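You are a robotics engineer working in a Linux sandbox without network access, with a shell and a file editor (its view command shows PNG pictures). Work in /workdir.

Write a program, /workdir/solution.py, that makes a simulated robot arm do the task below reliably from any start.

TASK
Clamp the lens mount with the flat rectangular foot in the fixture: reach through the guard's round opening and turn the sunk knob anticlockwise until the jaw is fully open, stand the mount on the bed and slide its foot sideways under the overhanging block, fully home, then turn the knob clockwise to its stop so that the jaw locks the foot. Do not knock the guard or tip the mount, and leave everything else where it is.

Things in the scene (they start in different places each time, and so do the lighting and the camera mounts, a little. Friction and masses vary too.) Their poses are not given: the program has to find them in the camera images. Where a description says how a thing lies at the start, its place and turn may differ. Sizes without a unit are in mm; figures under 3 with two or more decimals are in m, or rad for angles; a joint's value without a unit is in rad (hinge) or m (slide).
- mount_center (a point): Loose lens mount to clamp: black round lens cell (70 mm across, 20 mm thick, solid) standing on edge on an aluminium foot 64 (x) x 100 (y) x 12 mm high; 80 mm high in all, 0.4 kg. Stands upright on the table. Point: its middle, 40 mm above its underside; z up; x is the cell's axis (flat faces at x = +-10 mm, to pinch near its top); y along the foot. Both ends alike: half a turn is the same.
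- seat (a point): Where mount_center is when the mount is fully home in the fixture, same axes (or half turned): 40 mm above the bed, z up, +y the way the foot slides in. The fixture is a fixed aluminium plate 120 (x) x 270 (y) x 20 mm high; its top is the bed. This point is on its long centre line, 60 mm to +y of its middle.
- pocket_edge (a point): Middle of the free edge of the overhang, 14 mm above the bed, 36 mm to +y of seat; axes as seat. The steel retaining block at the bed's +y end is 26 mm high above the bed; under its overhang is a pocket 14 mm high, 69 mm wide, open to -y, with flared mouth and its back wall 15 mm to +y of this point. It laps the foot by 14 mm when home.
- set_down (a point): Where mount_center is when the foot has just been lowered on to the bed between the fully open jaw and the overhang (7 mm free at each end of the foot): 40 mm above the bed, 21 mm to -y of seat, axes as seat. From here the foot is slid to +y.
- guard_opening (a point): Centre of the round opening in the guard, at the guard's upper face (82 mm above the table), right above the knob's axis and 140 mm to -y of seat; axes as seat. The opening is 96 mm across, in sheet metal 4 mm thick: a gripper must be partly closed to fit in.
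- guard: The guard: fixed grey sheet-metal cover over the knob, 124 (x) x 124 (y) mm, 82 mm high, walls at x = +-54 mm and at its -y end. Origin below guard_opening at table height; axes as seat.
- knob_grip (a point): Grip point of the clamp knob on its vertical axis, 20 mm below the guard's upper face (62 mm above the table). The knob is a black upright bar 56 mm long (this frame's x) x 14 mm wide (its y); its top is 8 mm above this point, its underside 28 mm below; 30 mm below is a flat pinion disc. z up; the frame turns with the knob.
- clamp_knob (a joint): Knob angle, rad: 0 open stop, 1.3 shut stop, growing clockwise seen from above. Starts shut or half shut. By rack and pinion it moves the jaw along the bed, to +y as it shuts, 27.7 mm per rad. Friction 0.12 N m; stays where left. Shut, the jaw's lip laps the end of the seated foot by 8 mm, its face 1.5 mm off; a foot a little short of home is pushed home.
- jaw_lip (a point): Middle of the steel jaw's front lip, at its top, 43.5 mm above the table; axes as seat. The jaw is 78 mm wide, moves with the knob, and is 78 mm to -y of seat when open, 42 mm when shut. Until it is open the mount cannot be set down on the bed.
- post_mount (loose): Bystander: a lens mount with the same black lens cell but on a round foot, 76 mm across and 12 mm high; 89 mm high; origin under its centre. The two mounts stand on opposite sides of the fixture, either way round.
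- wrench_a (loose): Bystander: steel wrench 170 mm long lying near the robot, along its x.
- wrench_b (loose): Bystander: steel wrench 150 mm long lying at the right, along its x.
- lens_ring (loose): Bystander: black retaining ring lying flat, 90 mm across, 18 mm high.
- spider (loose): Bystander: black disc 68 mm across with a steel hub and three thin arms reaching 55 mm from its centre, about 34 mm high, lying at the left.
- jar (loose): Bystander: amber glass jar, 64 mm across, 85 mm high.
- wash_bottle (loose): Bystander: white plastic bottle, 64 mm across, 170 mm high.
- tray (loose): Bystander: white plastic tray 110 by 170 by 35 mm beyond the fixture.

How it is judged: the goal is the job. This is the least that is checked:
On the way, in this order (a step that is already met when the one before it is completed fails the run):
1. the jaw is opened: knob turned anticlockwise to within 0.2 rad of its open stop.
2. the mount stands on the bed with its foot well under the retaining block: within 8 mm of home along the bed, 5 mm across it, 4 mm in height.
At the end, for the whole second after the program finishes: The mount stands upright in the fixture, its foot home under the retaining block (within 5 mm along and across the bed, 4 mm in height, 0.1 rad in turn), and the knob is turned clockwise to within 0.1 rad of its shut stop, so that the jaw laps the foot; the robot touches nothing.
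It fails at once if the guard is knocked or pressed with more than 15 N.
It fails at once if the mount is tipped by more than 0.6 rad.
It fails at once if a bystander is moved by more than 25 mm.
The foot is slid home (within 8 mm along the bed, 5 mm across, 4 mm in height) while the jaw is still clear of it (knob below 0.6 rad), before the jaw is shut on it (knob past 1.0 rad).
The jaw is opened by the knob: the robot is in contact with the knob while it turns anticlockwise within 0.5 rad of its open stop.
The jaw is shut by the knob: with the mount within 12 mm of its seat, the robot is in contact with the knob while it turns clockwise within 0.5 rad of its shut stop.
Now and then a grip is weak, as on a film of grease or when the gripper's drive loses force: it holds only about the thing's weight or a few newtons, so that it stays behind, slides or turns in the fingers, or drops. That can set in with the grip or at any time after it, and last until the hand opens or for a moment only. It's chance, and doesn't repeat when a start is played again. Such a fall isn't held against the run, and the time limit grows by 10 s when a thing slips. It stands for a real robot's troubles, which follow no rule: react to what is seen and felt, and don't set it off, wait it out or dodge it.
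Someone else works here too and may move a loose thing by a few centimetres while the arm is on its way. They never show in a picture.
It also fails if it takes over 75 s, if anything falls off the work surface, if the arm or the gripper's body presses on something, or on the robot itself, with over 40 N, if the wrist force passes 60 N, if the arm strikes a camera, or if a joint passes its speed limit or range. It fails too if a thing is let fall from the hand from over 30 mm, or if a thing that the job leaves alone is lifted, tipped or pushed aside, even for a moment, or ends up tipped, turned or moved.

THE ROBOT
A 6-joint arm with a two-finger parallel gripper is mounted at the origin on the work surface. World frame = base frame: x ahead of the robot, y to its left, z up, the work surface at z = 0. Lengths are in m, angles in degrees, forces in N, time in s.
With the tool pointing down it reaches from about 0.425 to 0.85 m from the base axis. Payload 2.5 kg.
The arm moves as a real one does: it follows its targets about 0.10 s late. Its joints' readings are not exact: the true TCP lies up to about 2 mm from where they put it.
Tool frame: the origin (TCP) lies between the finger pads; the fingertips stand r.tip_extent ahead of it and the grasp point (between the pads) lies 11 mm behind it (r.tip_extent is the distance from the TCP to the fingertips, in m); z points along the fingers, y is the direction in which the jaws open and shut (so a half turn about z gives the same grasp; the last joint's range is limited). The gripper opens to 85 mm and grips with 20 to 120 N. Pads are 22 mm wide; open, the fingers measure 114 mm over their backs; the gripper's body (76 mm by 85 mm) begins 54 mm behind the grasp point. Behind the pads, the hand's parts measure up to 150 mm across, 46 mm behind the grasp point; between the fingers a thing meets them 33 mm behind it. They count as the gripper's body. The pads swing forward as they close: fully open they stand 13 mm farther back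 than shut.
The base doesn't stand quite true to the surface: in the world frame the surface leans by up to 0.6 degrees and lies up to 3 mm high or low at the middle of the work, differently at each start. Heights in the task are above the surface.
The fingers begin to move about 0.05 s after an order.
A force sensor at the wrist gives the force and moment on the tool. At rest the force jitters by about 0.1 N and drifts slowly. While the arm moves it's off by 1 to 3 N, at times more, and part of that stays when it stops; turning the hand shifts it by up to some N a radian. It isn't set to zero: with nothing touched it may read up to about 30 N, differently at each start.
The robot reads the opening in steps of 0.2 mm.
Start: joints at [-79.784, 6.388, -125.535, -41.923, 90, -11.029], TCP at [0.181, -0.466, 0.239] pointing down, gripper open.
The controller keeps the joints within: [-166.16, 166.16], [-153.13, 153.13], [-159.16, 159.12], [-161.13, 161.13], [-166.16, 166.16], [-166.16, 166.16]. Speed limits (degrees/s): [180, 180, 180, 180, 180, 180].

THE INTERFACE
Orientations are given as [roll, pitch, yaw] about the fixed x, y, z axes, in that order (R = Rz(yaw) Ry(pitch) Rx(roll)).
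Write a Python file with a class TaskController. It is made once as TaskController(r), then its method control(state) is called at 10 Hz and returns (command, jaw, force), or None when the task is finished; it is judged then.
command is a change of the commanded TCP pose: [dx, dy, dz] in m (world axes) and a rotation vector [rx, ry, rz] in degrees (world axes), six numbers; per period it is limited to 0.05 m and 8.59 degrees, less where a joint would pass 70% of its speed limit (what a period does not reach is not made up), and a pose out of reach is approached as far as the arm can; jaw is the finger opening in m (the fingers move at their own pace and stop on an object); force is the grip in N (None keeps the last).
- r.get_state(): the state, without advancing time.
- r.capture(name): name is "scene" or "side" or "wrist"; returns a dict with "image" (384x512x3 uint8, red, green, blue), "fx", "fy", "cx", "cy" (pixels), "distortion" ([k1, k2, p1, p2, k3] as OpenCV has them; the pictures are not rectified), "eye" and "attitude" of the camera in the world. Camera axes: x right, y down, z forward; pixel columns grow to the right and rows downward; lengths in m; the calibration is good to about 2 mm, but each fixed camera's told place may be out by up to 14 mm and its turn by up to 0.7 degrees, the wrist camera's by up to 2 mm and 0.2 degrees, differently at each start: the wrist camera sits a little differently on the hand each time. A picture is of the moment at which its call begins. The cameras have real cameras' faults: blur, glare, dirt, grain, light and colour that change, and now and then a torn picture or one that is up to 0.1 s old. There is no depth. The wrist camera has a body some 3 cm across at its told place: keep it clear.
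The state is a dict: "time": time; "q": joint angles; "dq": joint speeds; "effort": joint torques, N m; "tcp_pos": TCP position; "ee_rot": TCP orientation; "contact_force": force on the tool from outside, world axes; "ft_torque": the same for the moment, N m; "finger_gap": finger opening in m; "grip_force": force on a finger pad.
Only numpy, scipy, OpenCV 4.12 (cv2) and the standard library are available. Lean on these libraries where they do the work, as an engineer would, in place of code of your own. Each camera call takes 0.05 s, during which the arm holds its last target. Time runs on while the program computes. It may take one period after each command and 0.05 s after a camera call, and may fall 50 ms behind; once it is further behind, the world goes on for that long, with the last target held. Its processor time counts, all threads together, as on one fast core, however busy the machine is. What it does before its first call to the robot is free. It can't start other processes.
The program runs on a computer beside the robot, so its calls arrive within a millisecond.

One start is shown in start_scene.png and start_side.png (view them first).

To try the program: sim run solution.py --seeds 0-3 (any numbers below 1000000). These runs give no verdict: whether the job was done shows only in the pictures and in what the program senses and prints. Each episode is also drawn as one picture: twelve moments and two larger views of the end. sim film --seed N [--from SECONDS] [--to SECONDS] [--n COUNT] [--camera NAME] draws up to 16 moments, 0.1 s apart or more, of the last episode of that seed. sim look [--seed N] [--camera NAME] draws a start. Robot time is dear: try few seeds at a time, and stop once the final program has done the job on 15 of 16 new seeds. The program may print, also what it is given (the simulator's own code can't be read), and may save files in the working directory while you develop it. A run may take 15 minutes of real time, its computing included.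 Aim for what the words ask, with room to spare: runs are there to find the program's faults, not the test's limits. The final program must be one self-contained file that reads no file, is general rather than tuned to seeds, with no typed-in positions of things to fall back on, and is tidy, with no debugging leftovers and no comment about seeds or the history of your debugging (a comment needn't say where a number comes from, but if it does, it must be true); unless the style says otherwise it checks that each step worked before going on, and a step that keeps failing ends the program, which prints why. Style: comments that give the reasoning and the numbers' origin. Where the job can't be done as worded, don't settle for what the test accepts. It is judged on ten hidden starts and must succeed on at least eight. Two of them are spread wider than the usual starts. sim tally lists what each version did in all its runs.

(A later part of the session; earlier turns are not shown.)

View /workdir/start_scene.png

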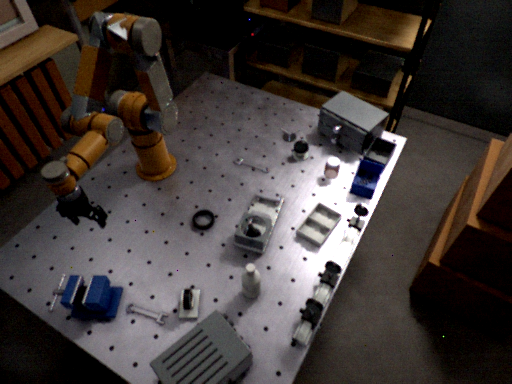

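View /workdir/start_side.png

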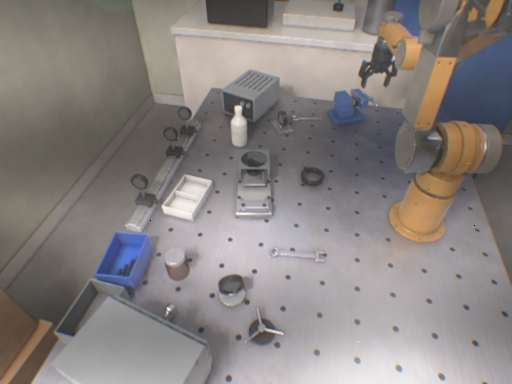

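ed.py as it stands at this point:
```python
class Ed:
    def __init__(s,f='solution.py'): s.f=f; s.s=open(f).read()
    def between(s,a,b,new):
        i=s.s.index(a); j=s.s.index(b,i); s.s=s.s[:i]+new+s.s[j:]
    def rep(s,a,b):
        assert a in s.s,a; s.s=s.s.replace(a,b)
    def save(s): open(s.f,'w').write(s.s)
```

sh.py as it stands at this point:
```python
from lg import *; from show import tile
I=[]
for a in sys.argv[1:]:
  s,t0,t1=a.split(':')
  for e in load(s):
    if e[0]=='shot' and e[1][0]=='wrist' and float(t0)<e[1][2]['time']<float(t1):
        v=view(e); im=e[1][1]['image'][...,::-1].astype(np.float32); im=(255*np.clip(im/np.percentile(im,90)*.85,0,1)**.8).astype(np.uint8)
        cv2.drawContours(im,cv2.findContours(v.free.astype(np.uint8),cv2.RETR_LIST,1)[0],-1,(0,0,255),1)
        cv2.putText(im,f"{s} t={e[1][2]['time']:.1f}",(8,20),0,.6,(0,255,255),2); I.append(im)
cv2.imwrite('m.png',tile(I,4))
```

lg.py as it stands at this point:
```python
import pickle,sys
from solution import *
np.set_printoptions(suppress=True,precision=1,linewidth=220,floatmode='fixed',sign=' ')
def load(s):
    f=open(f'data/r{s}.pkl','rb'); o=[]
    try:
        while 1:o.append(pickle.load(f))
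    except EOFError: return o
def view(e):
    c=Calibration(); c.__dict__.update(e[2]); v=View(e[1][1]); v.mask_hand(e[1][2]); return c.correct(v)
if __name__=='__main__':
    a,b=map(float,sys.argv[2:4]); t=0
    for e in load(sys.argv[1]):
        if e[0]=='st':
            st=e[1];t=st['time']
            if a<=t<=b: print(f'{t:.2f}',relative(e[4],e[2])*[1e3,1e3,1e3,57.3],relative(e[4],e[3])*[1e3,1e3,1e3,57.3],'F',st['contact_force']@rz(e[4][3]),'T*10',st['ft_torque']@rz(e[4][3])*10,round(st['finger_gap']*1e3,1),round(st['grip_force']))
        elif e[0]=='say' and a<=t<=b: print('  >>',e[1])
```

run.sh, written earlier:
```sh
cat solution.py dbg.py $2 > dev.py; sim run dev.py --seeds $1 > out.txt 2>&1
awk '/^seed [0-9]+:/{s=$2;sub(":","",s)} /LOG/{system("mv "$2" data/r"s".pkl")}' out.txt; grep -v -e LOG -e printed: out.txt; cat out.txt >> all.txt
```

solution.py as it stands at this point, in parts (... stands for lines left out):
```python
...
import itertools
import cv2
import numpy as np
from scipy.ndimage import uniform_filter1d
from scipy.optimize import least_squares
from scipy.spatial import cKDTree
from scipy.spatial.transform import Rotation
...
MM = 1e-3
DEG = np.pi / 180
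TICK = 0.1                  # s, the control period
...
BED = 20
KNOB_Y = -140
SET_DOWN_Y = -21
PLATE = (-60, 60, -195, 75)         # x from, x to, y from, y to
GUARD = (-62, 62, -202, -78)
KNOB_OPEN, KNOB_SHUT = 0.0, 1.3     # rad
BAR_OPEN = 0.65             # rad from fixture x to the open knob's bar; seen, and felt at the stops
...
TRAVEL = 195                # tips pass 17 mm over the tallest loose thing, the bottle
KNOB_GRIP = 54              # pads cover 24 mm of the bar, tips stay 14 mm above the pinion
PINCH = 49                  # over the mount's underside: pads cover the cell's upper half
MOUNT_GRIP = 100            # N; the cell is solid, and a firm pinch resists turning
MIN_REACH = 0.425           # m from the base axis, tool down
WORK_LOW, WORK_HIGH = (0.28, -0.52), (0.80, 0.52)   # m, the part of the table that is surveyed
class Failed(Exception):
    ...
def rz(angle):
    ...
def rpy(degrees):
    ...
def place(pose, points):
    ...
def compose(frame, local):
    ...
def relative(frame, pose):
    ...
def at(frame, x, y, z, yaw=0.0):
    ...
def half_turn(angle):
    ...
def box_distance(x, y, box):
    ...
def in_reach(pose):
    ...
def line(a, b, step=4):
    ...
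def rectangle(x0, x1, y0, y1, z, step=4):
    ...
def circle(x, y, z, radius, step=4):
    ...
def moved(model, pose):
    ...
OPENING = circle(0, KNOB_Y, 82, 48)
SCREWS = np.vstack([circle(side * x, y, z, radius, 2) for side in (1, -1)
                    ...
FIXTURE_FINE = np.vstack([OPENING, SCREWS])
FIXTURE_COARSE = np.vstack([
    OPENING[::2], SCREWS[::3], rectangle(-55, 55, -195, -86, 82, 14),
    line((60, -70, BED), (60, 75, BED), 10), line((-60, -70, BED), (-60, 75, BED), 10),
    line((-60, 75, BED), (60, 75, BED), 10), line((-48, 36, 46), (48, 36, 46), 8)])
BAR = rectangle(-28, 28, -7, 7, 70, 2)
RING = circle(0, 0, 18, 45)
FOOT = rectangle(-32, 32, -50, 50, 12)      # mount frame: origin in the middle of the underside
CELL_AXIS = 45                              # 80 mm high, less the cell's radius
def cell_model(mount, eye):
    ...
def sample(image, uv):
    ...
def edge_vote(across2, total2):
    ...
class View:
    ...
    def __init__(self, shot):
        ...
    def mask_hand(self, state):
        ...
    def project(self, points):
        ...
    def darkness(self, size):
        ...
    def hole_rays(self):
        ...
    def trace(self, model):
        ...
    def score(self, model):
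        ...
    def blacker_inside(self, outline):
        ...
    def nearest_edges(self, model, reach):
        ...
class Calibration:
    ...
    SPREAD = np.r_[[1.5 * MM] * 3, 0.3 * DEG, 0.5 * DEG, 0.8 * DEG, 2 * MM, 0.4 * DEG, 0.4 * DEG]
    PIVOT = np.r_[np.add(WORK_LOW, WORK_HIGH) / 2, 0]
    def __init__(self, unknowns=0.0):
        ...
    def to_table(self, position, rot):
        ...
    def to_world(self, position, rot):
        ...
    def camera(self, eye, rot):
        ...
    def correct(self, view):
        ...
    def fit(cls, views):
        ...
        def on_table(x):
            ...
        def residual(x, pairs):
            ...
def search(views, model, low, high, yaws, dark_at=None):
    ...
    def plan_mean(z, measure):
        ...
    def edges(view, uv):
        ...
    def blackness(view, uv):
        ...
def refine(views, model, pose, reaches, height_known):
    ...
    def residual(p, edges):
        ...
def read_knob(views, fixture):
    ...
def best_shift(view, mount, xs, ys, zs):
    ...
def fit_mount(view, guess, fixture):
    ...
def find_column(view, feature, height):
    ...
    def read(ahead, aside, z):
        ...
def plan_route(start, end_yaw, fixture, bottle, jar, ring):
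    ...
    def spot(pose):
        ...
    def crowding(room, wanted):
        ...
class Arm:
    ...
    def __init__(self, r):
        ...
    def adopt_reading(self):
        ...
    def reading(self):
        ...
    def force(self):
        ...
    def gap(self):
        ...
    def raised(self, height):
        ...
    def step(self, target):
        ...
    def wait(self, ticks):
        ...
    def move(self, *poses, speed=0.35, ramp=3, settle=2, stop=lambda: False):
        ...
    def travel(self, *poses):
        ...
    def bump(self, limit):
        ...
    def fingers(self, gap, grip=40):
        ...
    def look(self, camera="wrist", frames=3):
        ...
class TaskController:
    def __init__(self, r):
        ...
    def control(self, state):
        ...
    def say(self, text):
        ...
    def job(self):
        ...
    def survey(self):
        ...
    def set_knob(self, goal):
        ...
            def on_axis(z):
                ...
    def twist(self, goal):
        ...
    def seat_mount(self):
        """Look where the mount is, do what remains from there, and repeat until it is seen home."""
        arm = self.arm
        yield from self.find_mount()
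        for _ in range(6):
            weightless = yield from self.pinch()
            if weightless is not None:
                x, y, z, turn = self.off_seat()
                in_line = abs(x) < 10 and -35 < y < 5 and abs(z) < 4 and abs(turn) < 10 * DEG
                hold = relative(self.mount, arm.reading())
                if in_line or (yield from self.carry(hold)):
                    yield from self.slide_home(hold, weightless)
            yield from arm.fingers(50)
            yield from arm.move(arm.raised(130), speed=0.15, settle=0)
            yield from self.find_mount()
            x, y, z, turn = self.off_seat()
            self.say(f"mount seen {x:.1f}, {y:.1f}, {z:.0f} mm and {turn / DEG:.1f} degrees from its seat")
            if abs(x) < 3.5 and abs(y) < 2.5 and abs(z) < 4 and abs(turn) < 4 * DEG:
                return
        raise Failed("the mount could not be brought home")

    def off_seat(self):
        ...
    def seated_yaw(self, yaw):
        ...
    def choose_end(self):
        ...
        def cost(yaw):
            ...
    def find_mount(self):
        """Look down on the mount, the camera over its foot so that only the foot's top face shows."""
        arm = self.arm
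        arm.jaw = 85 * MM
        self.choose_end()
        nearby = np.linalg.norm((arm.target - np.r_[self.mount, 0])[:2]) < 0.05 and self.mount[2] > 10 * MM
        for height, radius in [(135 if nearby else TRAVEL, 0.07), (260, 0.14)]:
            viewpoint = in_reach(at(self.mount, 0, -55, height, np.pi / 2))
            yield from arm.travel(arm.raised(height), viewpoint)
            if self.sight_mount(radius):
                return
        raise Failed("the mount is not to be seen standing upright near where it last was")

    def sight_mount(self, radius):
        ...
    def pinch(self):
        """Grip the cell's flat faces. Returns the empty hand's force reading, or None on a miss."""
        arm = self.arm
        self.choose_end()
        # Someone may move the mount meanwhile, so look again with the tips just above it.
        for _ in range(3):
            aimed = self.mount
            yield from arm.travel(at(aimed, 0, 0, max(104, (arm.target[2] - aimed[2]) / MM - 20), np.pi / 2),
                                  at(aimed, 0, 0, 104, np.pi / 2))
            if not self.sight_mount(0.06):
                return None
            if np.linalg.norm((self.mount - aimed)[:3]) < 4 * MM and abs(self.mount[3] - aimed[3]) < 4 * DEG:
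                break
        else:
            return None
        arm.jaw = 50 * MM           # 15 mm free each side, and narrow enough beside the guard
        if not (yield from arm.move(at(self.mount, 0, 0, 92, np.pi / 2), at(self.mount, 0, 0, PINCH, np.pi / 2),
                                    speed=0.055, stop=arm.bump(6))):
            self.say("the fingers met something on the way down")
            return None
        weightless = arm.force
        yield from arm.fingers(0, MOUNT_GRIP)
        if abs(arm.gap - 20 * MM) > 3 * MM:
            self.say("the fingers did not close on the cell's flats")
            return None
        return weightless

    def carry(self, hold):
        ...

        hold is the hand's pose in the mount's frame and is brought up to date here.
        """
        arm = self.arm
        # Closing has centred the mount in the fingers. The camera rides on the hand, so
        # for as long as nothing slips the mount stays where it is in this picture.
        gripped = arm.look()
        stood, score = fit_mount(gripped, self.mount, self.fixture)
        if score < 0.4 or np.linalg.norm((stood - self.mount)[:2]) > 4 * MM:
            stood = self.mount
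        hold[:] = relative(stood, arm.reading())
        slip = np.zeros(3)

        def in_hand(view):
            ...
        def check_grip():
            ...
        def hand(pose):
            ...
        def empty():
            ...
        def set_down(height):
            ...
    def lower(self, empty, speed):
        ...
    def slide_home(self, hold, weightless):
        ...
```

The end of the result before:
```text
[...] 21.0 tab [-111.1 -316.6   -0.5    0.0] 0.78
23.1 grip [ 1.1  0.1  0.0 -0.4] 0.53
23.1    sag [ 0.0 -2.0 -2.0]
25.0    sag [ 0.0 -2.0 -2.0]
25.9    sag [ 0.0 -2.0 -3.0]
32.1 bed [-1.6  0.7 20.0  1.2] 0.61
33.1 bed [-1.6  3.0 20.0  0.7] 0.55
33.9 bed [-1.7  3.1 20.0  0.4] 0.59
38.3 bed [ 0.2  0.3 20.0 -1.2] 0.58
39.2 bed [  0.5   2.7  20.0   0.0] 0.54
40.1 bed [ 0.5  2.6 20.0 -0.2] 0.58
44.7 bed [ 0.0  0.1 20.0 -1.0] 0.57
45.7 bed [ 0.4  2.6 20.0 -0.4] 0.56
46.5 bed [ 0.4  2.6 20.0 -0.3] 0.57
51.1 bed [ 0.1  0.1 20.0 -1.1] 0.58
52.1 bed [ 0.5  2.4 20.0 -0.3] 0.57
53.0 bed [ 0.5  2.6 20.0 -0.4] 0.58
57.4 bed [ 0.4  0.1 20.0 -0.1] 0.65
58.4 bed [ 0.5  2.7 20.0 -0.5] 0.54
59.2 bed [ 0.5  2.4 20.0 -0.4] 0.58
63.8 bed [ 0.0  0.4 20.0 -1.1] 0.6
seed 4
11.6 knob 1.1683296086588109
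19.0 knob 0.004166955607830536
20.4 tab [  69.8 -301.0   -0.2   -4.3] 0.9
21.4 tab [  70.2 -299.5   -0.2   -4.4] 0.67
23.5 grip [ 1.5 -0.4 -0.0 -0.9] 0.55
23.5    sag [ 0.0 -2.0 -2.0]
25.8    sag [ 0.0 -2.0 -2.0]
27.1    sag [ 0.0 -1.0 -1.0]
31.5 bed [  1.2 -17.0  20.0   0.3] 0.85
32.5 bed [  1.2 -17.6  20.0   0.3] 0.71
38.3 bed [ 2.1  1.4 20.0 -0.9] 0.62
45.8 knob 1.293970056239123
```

```bash
cd /workdir; python3 - <<'E'
from ed import Ed
e=Ed()
e.between('''        self.choose_end()
        # Someone may''','''        arm.jaw = 50 * MM ''','''        # Someone may move the mount meanwhile, so look again with the tips just above it.
        # This slanting view is only a check: it can be 3 mm out where the one from above is not.
        for _ in range(3):
            self.choose_end()
            aimed = self.mount
            above = at(aimed, 0, 0, 104, np.pi / 2)
            yield from arm.travel(np.r_[above[:2], max(above[2], arm.target[2] - 20 * MM), above[3]], above)
            if (self.sight_mount(0.06) and np.linalg.norm((self.mount - aimed)[:2]) < 5 * MM
                    and abs(self.mount[3] - aimed[3]) < 4 * DEG):
                self.mount = aimed
                break
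            self.say("the mount is not where it was seen; looking again")
            yield from self.find_mount()
        else:
            return None
''')
e.between('''        stood, score = fit_mount(gripped''','''        hold[:] =''','''        centred, score = fit_mount(gripped, self.mount, self.fixture)
        across, _, _, turn = relative(self.mount, centred)
        credible = score > 0.35 and abs(across) < 5 * MM and abs(turn) < 4 * DEG
        stood = compose(self.mount, [across, 0, 0, turn]) if credible else self.mount
''')
e.rep("abs(y) < 2.5 and","-2.5 < y < 4 and")
e.save()
E
bash run.sh 3,5,6,7,8,9 || bash run.sh 5-9
```

```text
seed 3: ran (46.07 s, 1.17 s of it while the program computed)
  peaks (forces smoothed over 0.04 s; joint_speed as a share of its limit): {'wrist_N': 15.13, 'joint_speed': 0.55}; upsets: ['mount was moved 25 mm at 10.8 s']
     11.1 s  found the fixture (match 0.69) and the mount (match 0.86); knob at 1.05 rad
     18.3 s  knob seen at 0.00 rad; its stop was felt
          fit [-111.5 -317.5   -0.4    0.3] 0.88
          fit [-111.  -316.7   -0.4    0.2] 0.79
          fit [-110.6 -316.4   -0.4   -0.4] 0.54
          sag [ 0. -1. -2.]
          route [[-111, -317, 50, 0], [-120, -107, 50, 0], [-115, -16, 50, 0], [0, -16, 50, 0]] fix [ 0.59  -0.023  0.     0.068] by [array([ 0.736, -0.368]), array([0.704, 0.296]), array([ 0.348, -0.188])] 0.09
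          sag [  0.  -2. -10.]
          sag [ 0. -1. -9.]
     25.0 s  the mount has slipped 0 mm along and 7 mm down
          sag [  0.  -2. -11.]
     28.1 s  the mount touched down 6.2 mm above the bed
          fit [ -0.3 -21.9  20.   -0. ] 0.83
          fit [ -0.4 -21.9  19.6  -0.1] 0.84
     29.9 s  mount seen -0.4, -21.9, -0 mm and -0.1 degrees from its seat
          fit [ -0.2 -21.9  20.   -0.5] 0.77
          fit [ -0.1 -22.2  19.6  -0.2] 0.79
          fit [-0.4  0.3 20.   0.6] 0.61
          fit [-0.7  0.3 19.6 -0.7] 0.6
     37.0 s  mount seen -0.4, 0.3, -0 mm and 0.6 degrees from its seat
     44.6 s  knob seen at 1.30 rad; its stop was felt
     44.6 s  done: the mount is home and the jaw is shut
seed 5: ran (43.2 s, 0.95 s of it while the program computed)
  peaks (forces smoothed over 0.04 s; joint_speed as a share of its limit): {'wrist_N': 14.56, 'joint_speed': 0.62}
     10.9 s  found the fixture (match 0.71) and the mount (match 0.78); knob at 1.27 rad
     19.3 s  knob seen at 0.02 rad; its stop was felt
          fit [-162.6  205.     0.4   40.6] 0.9
          fit [-162.8  204.2    0.4   40.5] 0.71
          fit [-163.8  205.6    0.3 -139.5] 0.62
          sag [ 0. -2. -1.]
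          route [[-163, 205, 50, -139], [-163, 205, 50, -139], [-115, -16, 50, -180], [0, -16, 50, -180]] fix [ 0.544 -0.011 -0.    -0.198] by [array([ 0.688, -0.32 ]), array([0.744, 0.232]), array([ 0.33 , -0.182])] 0.11
          sag [ 0. -2. -1.]
          sag [ 0. -2. -1.]
     29.1 s  the mount touched down 0.5 mm above the bed
          fit [ 1.2  0.6 20.   0.2] 0.72
     32.9 s  mount seen 1.2, 0.6, -0 mm and 0.2 degrees from its seat
     41.8 s  knob seen at 1.30 rad; its stop was felt
     41.8 s  done: the mount is home and the jaw is shut
seed 6: ran (43.31 s, 0.96 s of it while the program computed)
  peaks (forces smoothed over 0.04 s; joint_speed as a share of its limit): {'wrist_N': 13.99, 'joint_speed': 0.62}
     11.5 s  found the fixture (match 0.72) and the mount (match 0.75); knob at 1.25 rad
     19.2 s  knob seen at 0.04 rad; its stop was felt
          fit [ -1.6 199.3   0.1  44.3] 0.78
          fit [ -3.  199.4   0.1  44.2] 0.64
          fit [  -3.5  199.2    0.  -136.3] 0.5
          sag [ 0. -2. -1.]
          route [[-3, 198, 50, -136], [90, 111, 50, -158], [115, -16, 50, -180], [0, -16, 50, -180]] fix [ 0.531  0.028 -0.    -0.124] by [array([ 0.712, -0.296]), array([0.696, 0.304]), array([ 0.395, -0.215])] 0.12
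          sag [ 0. -1.  0.]
          sag [ 0. -1.  0.]
     29.1 s  the mount touched down 0.1 mm above the bed
          fit [ 1.1  1.4 20.   0.5] 0.7
          fit [  1.1   1.4  20.1 180.5] 0.69
     33.1 s  mount seen 1.1, 1.4, -0 mm and 0.5 degrees from its seat
     41.9 s  knob seen at 1.29 rad; its stop was felt
     41.9 s  done: the mount is home and the jaw is shut
seed 7: ran (49.48 s, 1.07 s of it while the program computed)
  peaks (forces smoothed over 0.04 s; joint_speed as a share of its limit): {'wrist_N': 13.1, 'joint_speed': 0.48}
     11.1 s  found the fixture (match 0.73) and the mount (match 0.82); knob at 0.97 rad
     18.2 s  knob seen at 0.01 rad; its stop was felt
          fit [  65.5 -550.3   -0.1  167.3] 0.89
          fit [  65.9 -549.9   -0.1  166.8] 0.83
          fit [  67.3 -549.9   -0.1  -13.2] 0.55
          sag [0. 1. 0.]
          route [[67, -551, 50, -13], [120, -177, 50, -7], [115, -16, 50, 0], [0, -16, 50, 0]] fix [ 0.516  0.18   0.    -0.256] by [array([ 0.728, -0.36 ]), array([0.728, 0.28 ]), array([ 0.4 , -0.12])] 0.08
          sag [0. 1. 0.]
          sag [ 0. -2. -6.]
          sag [ 0. -2. -6.]
     28.7 s  the mount has slipped -3 mm along and 6 mm down
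     31.6 s  the mount touched down -0.2 mm above the bed
          fit [ -0.4 -17.4  20.    0.2] 0.84
          fit [ -0.4 -17.4  19.9 180. ] 0.84
     33.4 s  mount seen -0.4, -17.4, -0 mm and 0.0 degrees from its seat
          fit [ -0.7 -17.5  20.   -0.7] 0.65
          fit [ -0.7 -17.6  19.9 179.4] 0.65
          fit [ 0.2  1.3 20.  -0.2] 0.64
          fit [  0.3   1.2  19.9 180. ] 0.64
     40.4 s  mount seen 0.3, 1.2, -0 mm and 0.0 degrees from its seat
     48.0 s  knob seen at 1.30 rad; its stop was felt
     48.0 s  done: the mount is home and the jaw is shut
seed 8: ran (43.23 s, 0.88 s of it while the program computed)
  peaks (forces smoothed over 0.04 s; joint_speed as a share of its limit): {'wrist_N': 9.23, 'joint_speed': 0.51}; upsets: ['mount was moved 16 mm at 20.0 s']
     10.6 s  found the fixture (match 0.71) and the mount (match 0.80); knob at 0.83 rad
     17.7 s  knob seen at 0.04 rad; its stop was felt
          fit [ 18.4 282.9  -0.1  -7.8] 0.87
          fit [ 30.7 294.8  -0.1  -7.7] 0.71
     20.7 s  the mount is not where it was seen; looking again
          fit [ 30.7 293.3  -0.1  -7.9] 0.85
          fit [ 31.1 295.   -0.1  -7.7] 0.69
          fit [ 32.7 294.3  -0.1  -7.8] 0.45
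          sag [ 0. -1. -3.]
          route [[33, 293, 50, -8], [-90, 122, 50, -8], [-115, -16, 50, 0], [0, -16, 50, 0]] fix [0.597 0.053 0.    0.253] by [array([ 0.712, -0.376]), array([0.672, 0.24 ]), array([ 0.353, -0.165])] 0.1
          sag [ 0. -1. -3.]
          sag [ 0. -1. -3.]
     30.0 s  the mount touched down 0.3 mm above the bed
          fit [-2.2  0.9 20.  -1. ] 0.61
          fit [-2.2  0.9 19.9 -1.1] 0.61
     34.1 s  mount seen -2.2, 0.9, -0 mm and -1.1 degrees from its seat
     41.8 s  knob seen at 1.30 rad; its stop was felt
     41.8 s  done: the mount is home and the jaw is shut
seed 9: ran (53.76 s, 1.06 s of it while the program computed)
  peaks (forces smoothed over 0.04 s; joint_speed as a share of its limit): {'wrist_N': 17.08, 'joint_speed': 0.57}; upsets: ['mount was moved 22 mm at 20.7 s']
     10.4 s  found the fixture (match 0.73) and the mount (match 0.69); knob at 1.21 rad
     18.6 s  knob seen at 0.00 rad; its stop was felt
          fit [-52.3 213.9   0.5  15.8] 0.81
          fit [-73.1 208.5   0.4  16. ] 0.76
     21.4 s  the mount is not where it was seen; looking again
          fit [-73.3 207.9   0.5  15.9] 0.83
          fit [-73.1 208.5   0.5  16.1] 0.78
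          fit [-71.1 209.4   0.5  16.3] 0.48
          sag [ 0.  1. -1.]
          route [[-71, 209, 50, 16], [-90, 150, 50, 0], [-115, -16, 50, 0], [0, -16, 50, 0]] fix [ 0.542  0.119 -0.     0.247] by [array([ 0.712, -0.304]), array([0.688, 0.376]), array([ 0.388, -0.172])] 0.08
     26.6 s  the mount has slipped out of the fingers
          fit [-74.  206.9   0.5  13.6] 0.84
     28.6 s  mount seen -74.0, 206.9, -20 mm and 13.6 degrees from its seat
          fit [-73.7 207.6   0.4  13.6] 0.8
          fit [-71.8 207.9   0.5  13.8] 0.46
          sag [ 0.  0. -2.]
          route [[-72, 207, 50, 14], [-90, 150, 50, 0], [-115, -16, 50, 0], [0, -16, 50, 0]] fix [ 0.542  0.119 -0.     0.247] by [array([ 0.712, -0.304]), array([0.688, 0.376]), array([ 0.388, -0.172])] 0.09
          sag [ 0.  1. -1.]
          sag [ 0.  0. -4.]
     35.8 s  the mount touched down 8.1 mm above the bed
          fit [  1.6 -21.1  20.   -1.1] 0.78
          fit [  1.7 -21.1  20.5  -1.1] 0.77
     37.5 s  mount seen 1.6, -21.1, -0 mm and -1.1 degrees from its seat
          fit [  1.9 -21.4  20.   -1. ] 0.72
          fit [  2.  -21.2  20.5  -0.9] 0.69
          fit [ 2.1  0.8 20.  -0.5] 0.66
          fit [ 2.1  0.8 20.5 -0.7] 0.65
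     44.8 s  mount seen 2.1, 0.8, -0 mm and -0.5 degrees from its seat
     52.3 s  knob seen at 1.30 rad; its stop was felt
     52.3 s  done: the mount is home and the jaw is shut
seed 3 drawn, picture: /workdir/pics/film_31_3.png
seed 5 drawn, picture: /workdir/pics/film_31_5.png
seed 6 drawn, picture: /workdir/pics/film_31_6.png
seed 7 drawn, picture: /workdir/pics/film_31_7.png
seed 8 drawn, picture: /workdir/pics/film_31_8.png
seed 9 drawn, picture: /workdir/pics/film_31_9.png
6 run
```

```bash
cd /workdir; python3 sh.py 3:22.5:31 7:23:29 9:31:36; python3 lg.py 3 23 28.2 | cut -c1-6,37-; echo; python3 lg.py 9 25.8 26.7 | cut -c1-6,37-;  python3 lg.py 9 33.3 36 | cut -c1-6,37-; echo; python3 lg.py 8 29.5 32.6
```

View /workdir/m.png

```text
23.30 [-112.6 -317.7   48.4   90.3] F [ 6.9 -1.6 -4.7] T*10 [-1.2 -1.6 -0.5] 19.4 48
23.40 [-113.6 -316.4   54.8   90.3] F [ 5.8 -1.3 -4.0] T*10 [ 0.3 -0.0 -0.4] 19.7 33
23.50 [-113.2 -316.5   70.7   90.2] F [ 6.1 -2.5 -5.4] T*10 [-1.3 -0.6 -0.5] 18.7 101
23.60 [-112.7 -311.9   87.7   90.2] F [ 6.5 -2.9 -3.0] T*10 [-2.2 -0.9 -0.5] 18.7 101
23.70 [-113.2 -298.8   96.9   90.1] F [ 5.4 -3.5 -2.5] T*10 [-2.1 -0.7 -0.5] 18.7 101
23.80 [-114.8 -277.9   97.8   90.2] F [ 5.9  0.5 -5.3] T*10 [-0.4 -0.6 -0.5] 18.7 101
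23.90 [-115.9 -255.8   97.6   90.2] F [ 6.6  0.7 -3.4] T*10 [-0.2 -0.7 -0.5] 18.7 101
24.00 [-116.8 -233.8   97.7   90.2] F [ 6.1 -0.5 -5.2] T*10 [-0.2 -0.8 -0.5] 18.7 101
24.10 [-117.6 -211.9   97.8   90.2] F [ 5.9  0.2 -4.1] T*10 [-0.3 -0.7 -0.5] 18.7 101
24.20 [-118.5 -190.0   98.0   90.2] F [ 6.6 -1.4 -4.9] T*10 [-0.3 -0.7 -0.5] 18.7 101
24.30 [-119.3 -168.1   98.2   90.2] F [ 5.6 -0.8 -4.5] T*10 [-0.2 -0.7 -0.6] 18.7 101
24.40 [-120.2 -146.2   98.3   90.2] F [ 4.5 -0.9 -4.1] T*10 [-0.2 -0.6 -0.5] 18.7 101
24.50 [-120.8 -124.3   98.4   90.2] F [ 4.2 -0.8 -2.5] T*10 [-0.2 -0.6 -0.5] 18.7 101
24.60 [-120.8 -102.4   98.5   90.3] F [ 5.4 -1.2 -2.2] T*10 [-0.3 -0.6 -0.5] 18.7 101
24.70 [-120.0  -80.5   98.6   90.3] F [ 7.6 -3.9 -3.2] T*10 [-0.3 -0.6 -0.5] 18.7 101
24.80 [-118.8  -58.6   98.7   90.4] F [ 5.0 -1.2 -3.6] T*10 [-0.2 -0.7 -0.5] 18.7 101
24.90 [-117.7  -37.9   98.6   90.6] F [ 6.2  0.3 -3.7] T*10 [ 1.7 -0.9 -0.5] 18.7 101
  >> tg and 7 mm down
25.00 [-116.9  -24.0   98.7   90.7] F [ 5.8  2.0 -3.7] T*10 [ 2.0 -0.9 -0.5] 18.7 101
25.30 [-116.6  -17.6   98.8   90.6] F [ 4.7 -1.2 -4.6] T*10 [-0.4  0.4 -0.5] 18.7 101
25.40 2.6  -17.4  100.3   90.6] F [ 4.8 -0.2 -4.3] T*10 [ 0.1  0.6 -0.4] 18.7 101
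25.50 1.9  -17.5  103.1   90.6] F [ 4.5 -1.6 -4.9] T*10 [-0.0  0.0 -0.5] 18.7 101
25.60 .0 -17.7 106.5  90.6] F [ 5.6 -0.6 -2.6] T*10 [ 0.1 -1.0 -0.5] 18.7 101
25.70 .0 -17.7 106.7  90.6] F [ 5.0 -2.1 -4.5] T*10 [-0.0 -0.7 -0.5] 18.7 101
25.80 .0 -17.5 106.2  90.6] F [ 5.9 -0.3 -2.8] T*10 [-0.1 -0.6 -0.4] 18.7 101
25.90 .7 -17.4 106.0  90.6] F [ 6.1 -1.8 -3.5] T*10 [-0.2 -0.7 -0.5] 18.7 101
26.00 .6 -17.4 106.0  90.6] F [ 6.0 -0.5 -5.5] T*10 [-0.2 -1.6 -0.5] 18.7 101
26.10 .9 -17.3 105.8  90.6] F [ 6.3  0.5 -5.6] T*10 [-0.1 -1.6 -0.4] 18.7 101
26.25 .5 -17.3 105.2  90.6] F [ 6.0 -0.7 -4.0] T*10 [ 0.0 -1.2 -0.5] 18.7 101
26.35 .6 -17.6 103.8  90.6] F [ 6.0 -0.4 -4.1] T*10 [ 0.4 -1.0 -0.4] 18.7 101
26.45 .8 -19.4 101.1  90.6] F [ 6.0 -0.7 -4.4] T*10 [-0.2 -0.7 -0.5] 18.7 101
26.55 .3 -21.3  97.7  90.6] F [ 5.3 -1.3 -3.8] T*10 [-0.6 -0.9 -0.5] 18.7 101
26.65 .4 -21.8  93.0  90.6] F [ 5.3 -0.9 -4.6] T*10 [-0.2 -0.7 -0.5] 18.7 101
26.75 .3 -21.9  88.4  90.6] F [ 5.8 -1.1 -4.4] T*10 [-0.2 -0.7 -0.4] 18.7 101
26.85 .3 -21.9  84.1  90.6] F [ 5.8 -0.9 -4.9] T*10 [-0.2 -0.6 -0.5] 18.7 101
26.95 .4 -21.9  81.2  90.6] F [ 5.7 -0.9 -5.0] T*10 [-0.1 -0.6 -0.5] 18.7 101
27.05 .2 -22.0  80.1  90.6] F [ 5.7 -1.0 -4.5] T*10 [-0.2 -0.6 -0.4] 18.7 101
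27.15 .9 -22.0  80.3  90.6] F [ 5.5 -1.0 -4.4] T*10 [-0.2 -0.8 -0.5] 18.7 101
27.25 .9 -22.0  80.3  90.6] F [ 5.5 -0.9 -4.5] T*10 [-0.2 -0.6 -0.5] 18.7 101
27.35 .8 -22.1  80.4  90.6] F [ 5.4 -0.7 -4.0] T*10 [-0.2 -0.6 -0.5] 18.7 101
27.45 .8 -22.1  79.6  90.6] F [ 5.5 -0.8 -4.7] T*10 [-0.2 -0.6 -0.4] 18.7 101
27.55 .0 -22.0  78.6  90.6] F [ 5.2 -0.8 -5.1] T*10 [-0.2 -0.7 -0.4] 18.7 101
27.65 .1 -22.0  77.7  90.6] F [ 5.4 -1.2 -4.6] T*10 [-0.1 -0.7 -0.4] 18.7 101
27.75 .0 -22.0  76.9  90.6] F [ 5.3 -1.2 -4.3] T*10 [-0.2 -0.7 -0.4] 18.7 101
27.85 .0 -22.2  76.2  90.6] F [ 5.5 -1.3 -4.4] T*10 [-0.3 -0.7 -0.4] 18.7 101
27.95 .0 -22.1  75.4  90.6] F [ 5.7 -1.1 -4.6] T*10 [-0.2 -0.7 -0.4] 18.7 101
28.05 .6 -22.2  75.0  90.6] F [ 4.9 -1.2 -1.6] T*10 [ 0.7  0.3 -0.1] 18.7 101
  >> tbove the bed
28.15 .3 -22.3  74.9  90.6] F [ 4.6 -1.0  0.3] T*10 [ 2.4  2.1 -0.0] 18.7 102

25.95 .3 207.6  50.4 105.9] F [ -8.7  -2.1 -14.1] T*10 [ 1.9 -2.6 -1.4] 19.7 37
26.05 .8 207.6  57.8 105.9] F [ -9.3  -2.6 -12.7] T*10 [ 1.6 -0.9 -1.4] 19.7 29
26.15 .1 207.2  73.1 105.6] F [ -8.5  -2.9 -12.6] T*10 [ 2.8 -2.9 -1.2] 19.4 21
26.25 .5 202.3  89.7 104.0] F [ -7.6  -0.9 -10.2] T*10 [ 2.5 -1.8 -1.3] 14.7 0
26.35 .4 196.6  98.0 102.6] F [-8.0 -3.8 -7.0] T*10 [ 0.8 -2.0 -1.3] 0.5 0
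26.45 .7 200.6  91.1 103.6] F [ -8.2  -1.7 -10.1] T*10 [ 2.2 -1.8 -1.3] 0.0 0
  >> te fingers
26.55 .0 201.7  89.0 103.9] F [-9.0 -2.2 -9.7] T*10 [ 1.9 -1.6 -1.4] 0.0 0
26.65 .7 201.9  89.3 103.9] F [-8.9 -2.2 -9.6] T*10 [ 1.9 -1.8 -1.4] 5.9 0
33.33 [-113.4    4.4   99.9   89.7] F [ -8.7  -3.7 -13.2] T*10 [-0.4 -1.9 -1.0] 19.0 98
33.42 [-115.5   -9.0   99.9   89.6] F [ -9.8  -3.8 -15.4] T*10 [-0.4 -1.8 -1.0] 19.0 98
33.58 5.3  -15.3  100.3   89.7] F [-10.6  -0.8 -15.8] T*10 [ 1.6  0.1 -1.0] 19.0 98
33.67 7.5  -16.2  101.0   89.8] F [ -8.5  -2.0 -14.6] T*10 [ 1.3 -1.0 -1.0] 19.0 98
33.77 .0 -16.2 100.9  89.8] F [-10.0  -2.9 -13.1] T*10 [ 1.6 -1.0 -1.0] 19.0 98
33.88 .4 -16.2 101.0  89.8] F [ -8.1  -2.8 -12.5] T*10 [ 1.4 -2.1 -1.0] 19.0 98
33.98 .4 -16.2 100.8  89.8] F [ -9.2  -1.3 -14.4] T*10 [ 1.5 -2.1 -1.0] 19.0 98
34.08 .5 -16.1 100.5  89.8] F [ -8.4  -1.0 -13.4] T*10 [ 1.5 -2.1 -1.0] 19.0 98
34.17 .8 -16.2 100.5  89.8] F [ -7.5  -2.2 -13.6] T*10 [ 1.3 -3.2 -1.1] 19.0 98
34.27 .9 -16.1 100.3  89.8] F [ -7.5  -2.2 -14.3] T*10 [ 1.3 -3.0 -1.0] 19.0 98
34.42 .8 -16.3 100.1  89.8] F [ -9.7  -1.9 -14.4] T*10 [ 2.1  1.5 -1.0] 18.5 102
34.52 .3 -16.5  98.5  89.8] F [ -8.4  -1.1 -14.1] T*10 [ 2.2 -2.6 -1.0] 18.5 101
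34.62 .2 -18.5  96.2  89.8] F [ -8.9  -2.0 -14.3] T*10 [ 1.4 -1.9 -1.0] 18.5 101
34.73 .7 -20.4  92.8  89.8] F [ -8.4  -2.3 -13.5] T*10 [ 0.9 -2.2 -1.0] 18.5 101
34.83 .7 -20.9  88.2  89.8] F [ -8.9  -3.0 -14.3] T*10 [ 1.4 -2.0 -1.1] 18.5 101
34.92 .6 -21.0  83.6  89.8] F [ -9.4  -2.3 -14.5] T*10 [ 1.4 -2.2 -1.0] 18.5 101
35.02 .6 -21.0  79.2  89.8] F [ -8.9  -2.4 -15.5] T*10 [ 1.4 -1.9 -1.0] 18.5 101
35.12 .2 -21.3  78.0  89.8] F [-11.0  -1.7  -4.5] T*10 [ 4.0  3.0 -1.0] 18.5 103
35.23 .7 -21.5  78.0  89.8] F [-10.7  -1.7  -4.8] T*10 [ 4.5  4.5 -1.0] 18.5 103
35.33 .6 -21.5  78.0  89.8] F [ -8.5  -2.0 -12.0] T*10 [ 2.3 -3.5 -1.2] 18.5 102
35.42 .3 -21.4  78.0  89.8] F [ -8.8  -2.0 -12.6] T*10 [ 2.5 -3.5 -1.1] 18.5 102
35.52 .2 -21.4  78.0  89.8] F [ -9.2  -2.0 -12.1] T*10 [ 2.3 -2.7 -1.0] 18.5 102
35.62 .2 -21.4  78.0  89.8] F [ -9.5  -1.9 -11.7] T*10 [ 2.4 -2.2 -1.0] 18.5 102
35.73 .7 -21.4  78.0  89.8] F [-10.1  -1.5  -7.7] T*10 [ 3.3  0.4 -1.1] 18.5 102
  >> tbove the bed
35.83 .2 -21.5  78.0  89.8] F [-10.3  -1.8  -6.9] T*10 [ 3.4  1.8 -0.9] 18.5 103
35.92 .8 -21.4  77.6  89.8] F [ -9.5  -1.4 -10.3] T*10 [ 1.7 -1.8 -1.1] 24.3 0

29.59 [ -2.1 -21.3  69.9  89.9] [ -2.7 -21.6  70.8  89.9] F [ 2.2  2.6  5.2] T*10 [-1.6  0.9  0.0] 19.0 98
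29.69 [ -2.1 -21.3  69.1  89.9] [ -2.8 -21.6  70.0  89.9] F [ 2.0  2.2  5.7] T*10 [-1.5  1.1 -0.0] 19.0 98
29.79 [ -2.1 -21.3  68.3  89.9] [ -2.6 -21.6  69.3  89.9] F [ 2.0  2.4  5.6] T*10 [-1.6  0.9  0.0] 19.0 98
29.89 [ -2.1 -21.8  69.1  89.9] [ -2.1 -21.8  69.1  89.9] F [ 1.4  2.1  9.6] T*10 [-0.9  3.7 -0.1] 19.0 98
  >> the mount touched down 0.3 mm above the bed
29.99 [ -2.1 -21.9  69.2  89.9] [ -1.8 -21.9  69.2  89.9] F [  1.8   2.9  10.9] T*10 [-0.0  3.5  0.1] 19.0 99
30.09 [ -2.1 -21.9  69.2  89.9] [ -1.8 -22.1  69.2  89.8] F [  2.1   3.4  10.6] T*10 [ 0.3  2.5 -0.2] 19.0 99
30.19 [ -2.1 -20.1  69.2  89.9] [ -1.8 -22.4  69.2  89.9] F [  2.3   3.2  10.9] T*10 [ 0.2  2.0 -0.2] 19.0 99
30.29 [ -2.1 -18.3  69.2  89.9] [ -1.9 -22.4  69.2  89.9] F [  2.9   2.7  11.2] T*10 [-0.6  0.7 -0.2] 19.0 99
30.39 [ -2.1 -16.5  69.2  89.9] [ -1.9 -22.1  69.1  89.8] F [  2.0   0.8  12.5] T*10 [-2.5  2.6  0.3] 19.0 99
30.49 [ -2.1 -14.7  69.3  89.9] [ -2.1 -19.9  69.1  89.8] F [  2.1   1.4  12.7] T*10 [-2.3  2.6  0.3] 19.0 99
30.59 [ -2.1 -12.9  69.4  89.9] [ -2.3 -17.6  69.1  89.8] F [  2.4   1.0  13.4] T*10 [-2.6  2.4  0.2] 19.0 99
30.69 [ -2.1 -11.1  69.5  89.9] [ -2.5 -15.5  69.1  89.8] F [  2.9   1.2  13.3] T*10 [-2.8  1.1  0.1] 19.0 99
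30.79 [-2.1 -9.3 69.6 89.9] [ -2.6 -13.5  69.1  89.9] F [  2.3   0.8  13.8] T*10 [-3.2  0.4  0.1] 19.0 99
30.89 [-2.1 -7.5 69.7 89.9] [ -2.7 -11.5  69.1  89.9] F [  2.1   0.8  13.7] T*10 [-3.5  0.3  0.1] 19.0 99
30.99 [-2.1 -5.7 69.8 89.9] [-2.7 -9.5 69.1 89.9] F [  2.3   1.1  13.3] T*10 [-3.7  0.1  0.1] 19.0 99
31.09 [-2.1 -3.9 69.9 89.9] [-2.8 -7.6 69.1 89.9] F [  1.8   1.4  13.4] T*10 [-3.8 -0.1  0.1] 19.0 99
31.19 [-2.1 -3.1 69.9 89.9] [-2.9 -5.8 69.1 89.9] F [  2.4   1.3  12.6] T*10 [-3.8 -0.3 -0.0] 19.0 99
31.29 [-2.1 -2.3 70.0 89.9] [-2.9 -4.0 69.1 89.9] F [  2.2   1.3  12.3] T*10 [-3.7 -0.5 -0.1] 19.0 99
31.39 [-2.1 -1.5 70.0 89.9] [-3.0 -3.2 69.1 89.9] F [  2.6   1.2  11.7] T*10 [-4.0 -0.7 -0.1] 19.0 99
31.49 [-2.1 -0.7 70.0 89.9] [-3.0 -2.4 69.1 89.9] F [  2.6   1.2  10.9] T*10 [-3.8 -0.6 -0.2] 19.0 99
31.59 [-2.1  0.1 70.0 89.9] [-3.0 -1.6 69.1 89.9] F [  2.8   1.4  10.9] T*10 [-3.7 -0.6 -0.2] 19.0 99
31.69 [-2.1  0.9 70.0 89.9] [-3.0 -0.8 69.1 89.9] F [  2.2   1.9  10.5] T*10 [-3.7 -0.3 -0.1] 19.0 99
31.79 [-2.1  1.7 69.9 89.9] [-3.0 -0.0 69.1 89.9] F [ 2.6  1.8  9.9] T*10 [-3.5 -0.3 -0.1] 19.0 99
31.89 [-2.1  2.5 69.8 89.9] [-3.0  0.1 69.1 89.8] F [ 3.0 -1.0  8.6] T*10 [-7.6 -1.3  0.9] 19.0 98
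31.99 [-2.1  3.3 69.7 89.9] [-3.0  0.3 69.3 89.8] F [ 3.0 -2.8  8.4] T*10 [-12.3  -0.5   1.3] 19.0 98
32.09 [-2.1  4.1 69.6 89.9] [-3.0  0.4 69.4 89.8] F [ 2.5 -4.7  8.8] T*10 [-16.8   0.1   1.9] 19.0 98
32.19 [-3.0  0.6 69.5 89.8] [-3.0  0.6 69.5 89.8] F [ 2.4 -5.9  9.3] T*10 [-19.5   0.4   2.4] 19.0 98
32.29 [-3.0  0.6 69.5 89.8] [-3.0  0.6 69.6 89.8] F [ 3.4 -5.5  8.0] T*10 [-18.0  -1.6   1.9] 19.0 98
32.39 [-3.0  0.6 69.5 89.8] [-3.2  1.8 69.4 89.8] F [ 1.2 -0.2 10.7] T*10 [-3.3  1.9  0.0] 24.8 0
32.49 [-3.0  0.6 69.5 89.8] [-3.0  1.6 69.6 89.8] F [  1.6   1.9  10.4] T*10 [-1.9  1.0 -0.0] 39.8 0
32.59 [-3.0  0.6 69.5 89.8] [-3.0  1.8 69.7 89.8] F [  2.3   3.0  10.6] T*10 [-1.1  0.8  0.0] 49.8 0
```

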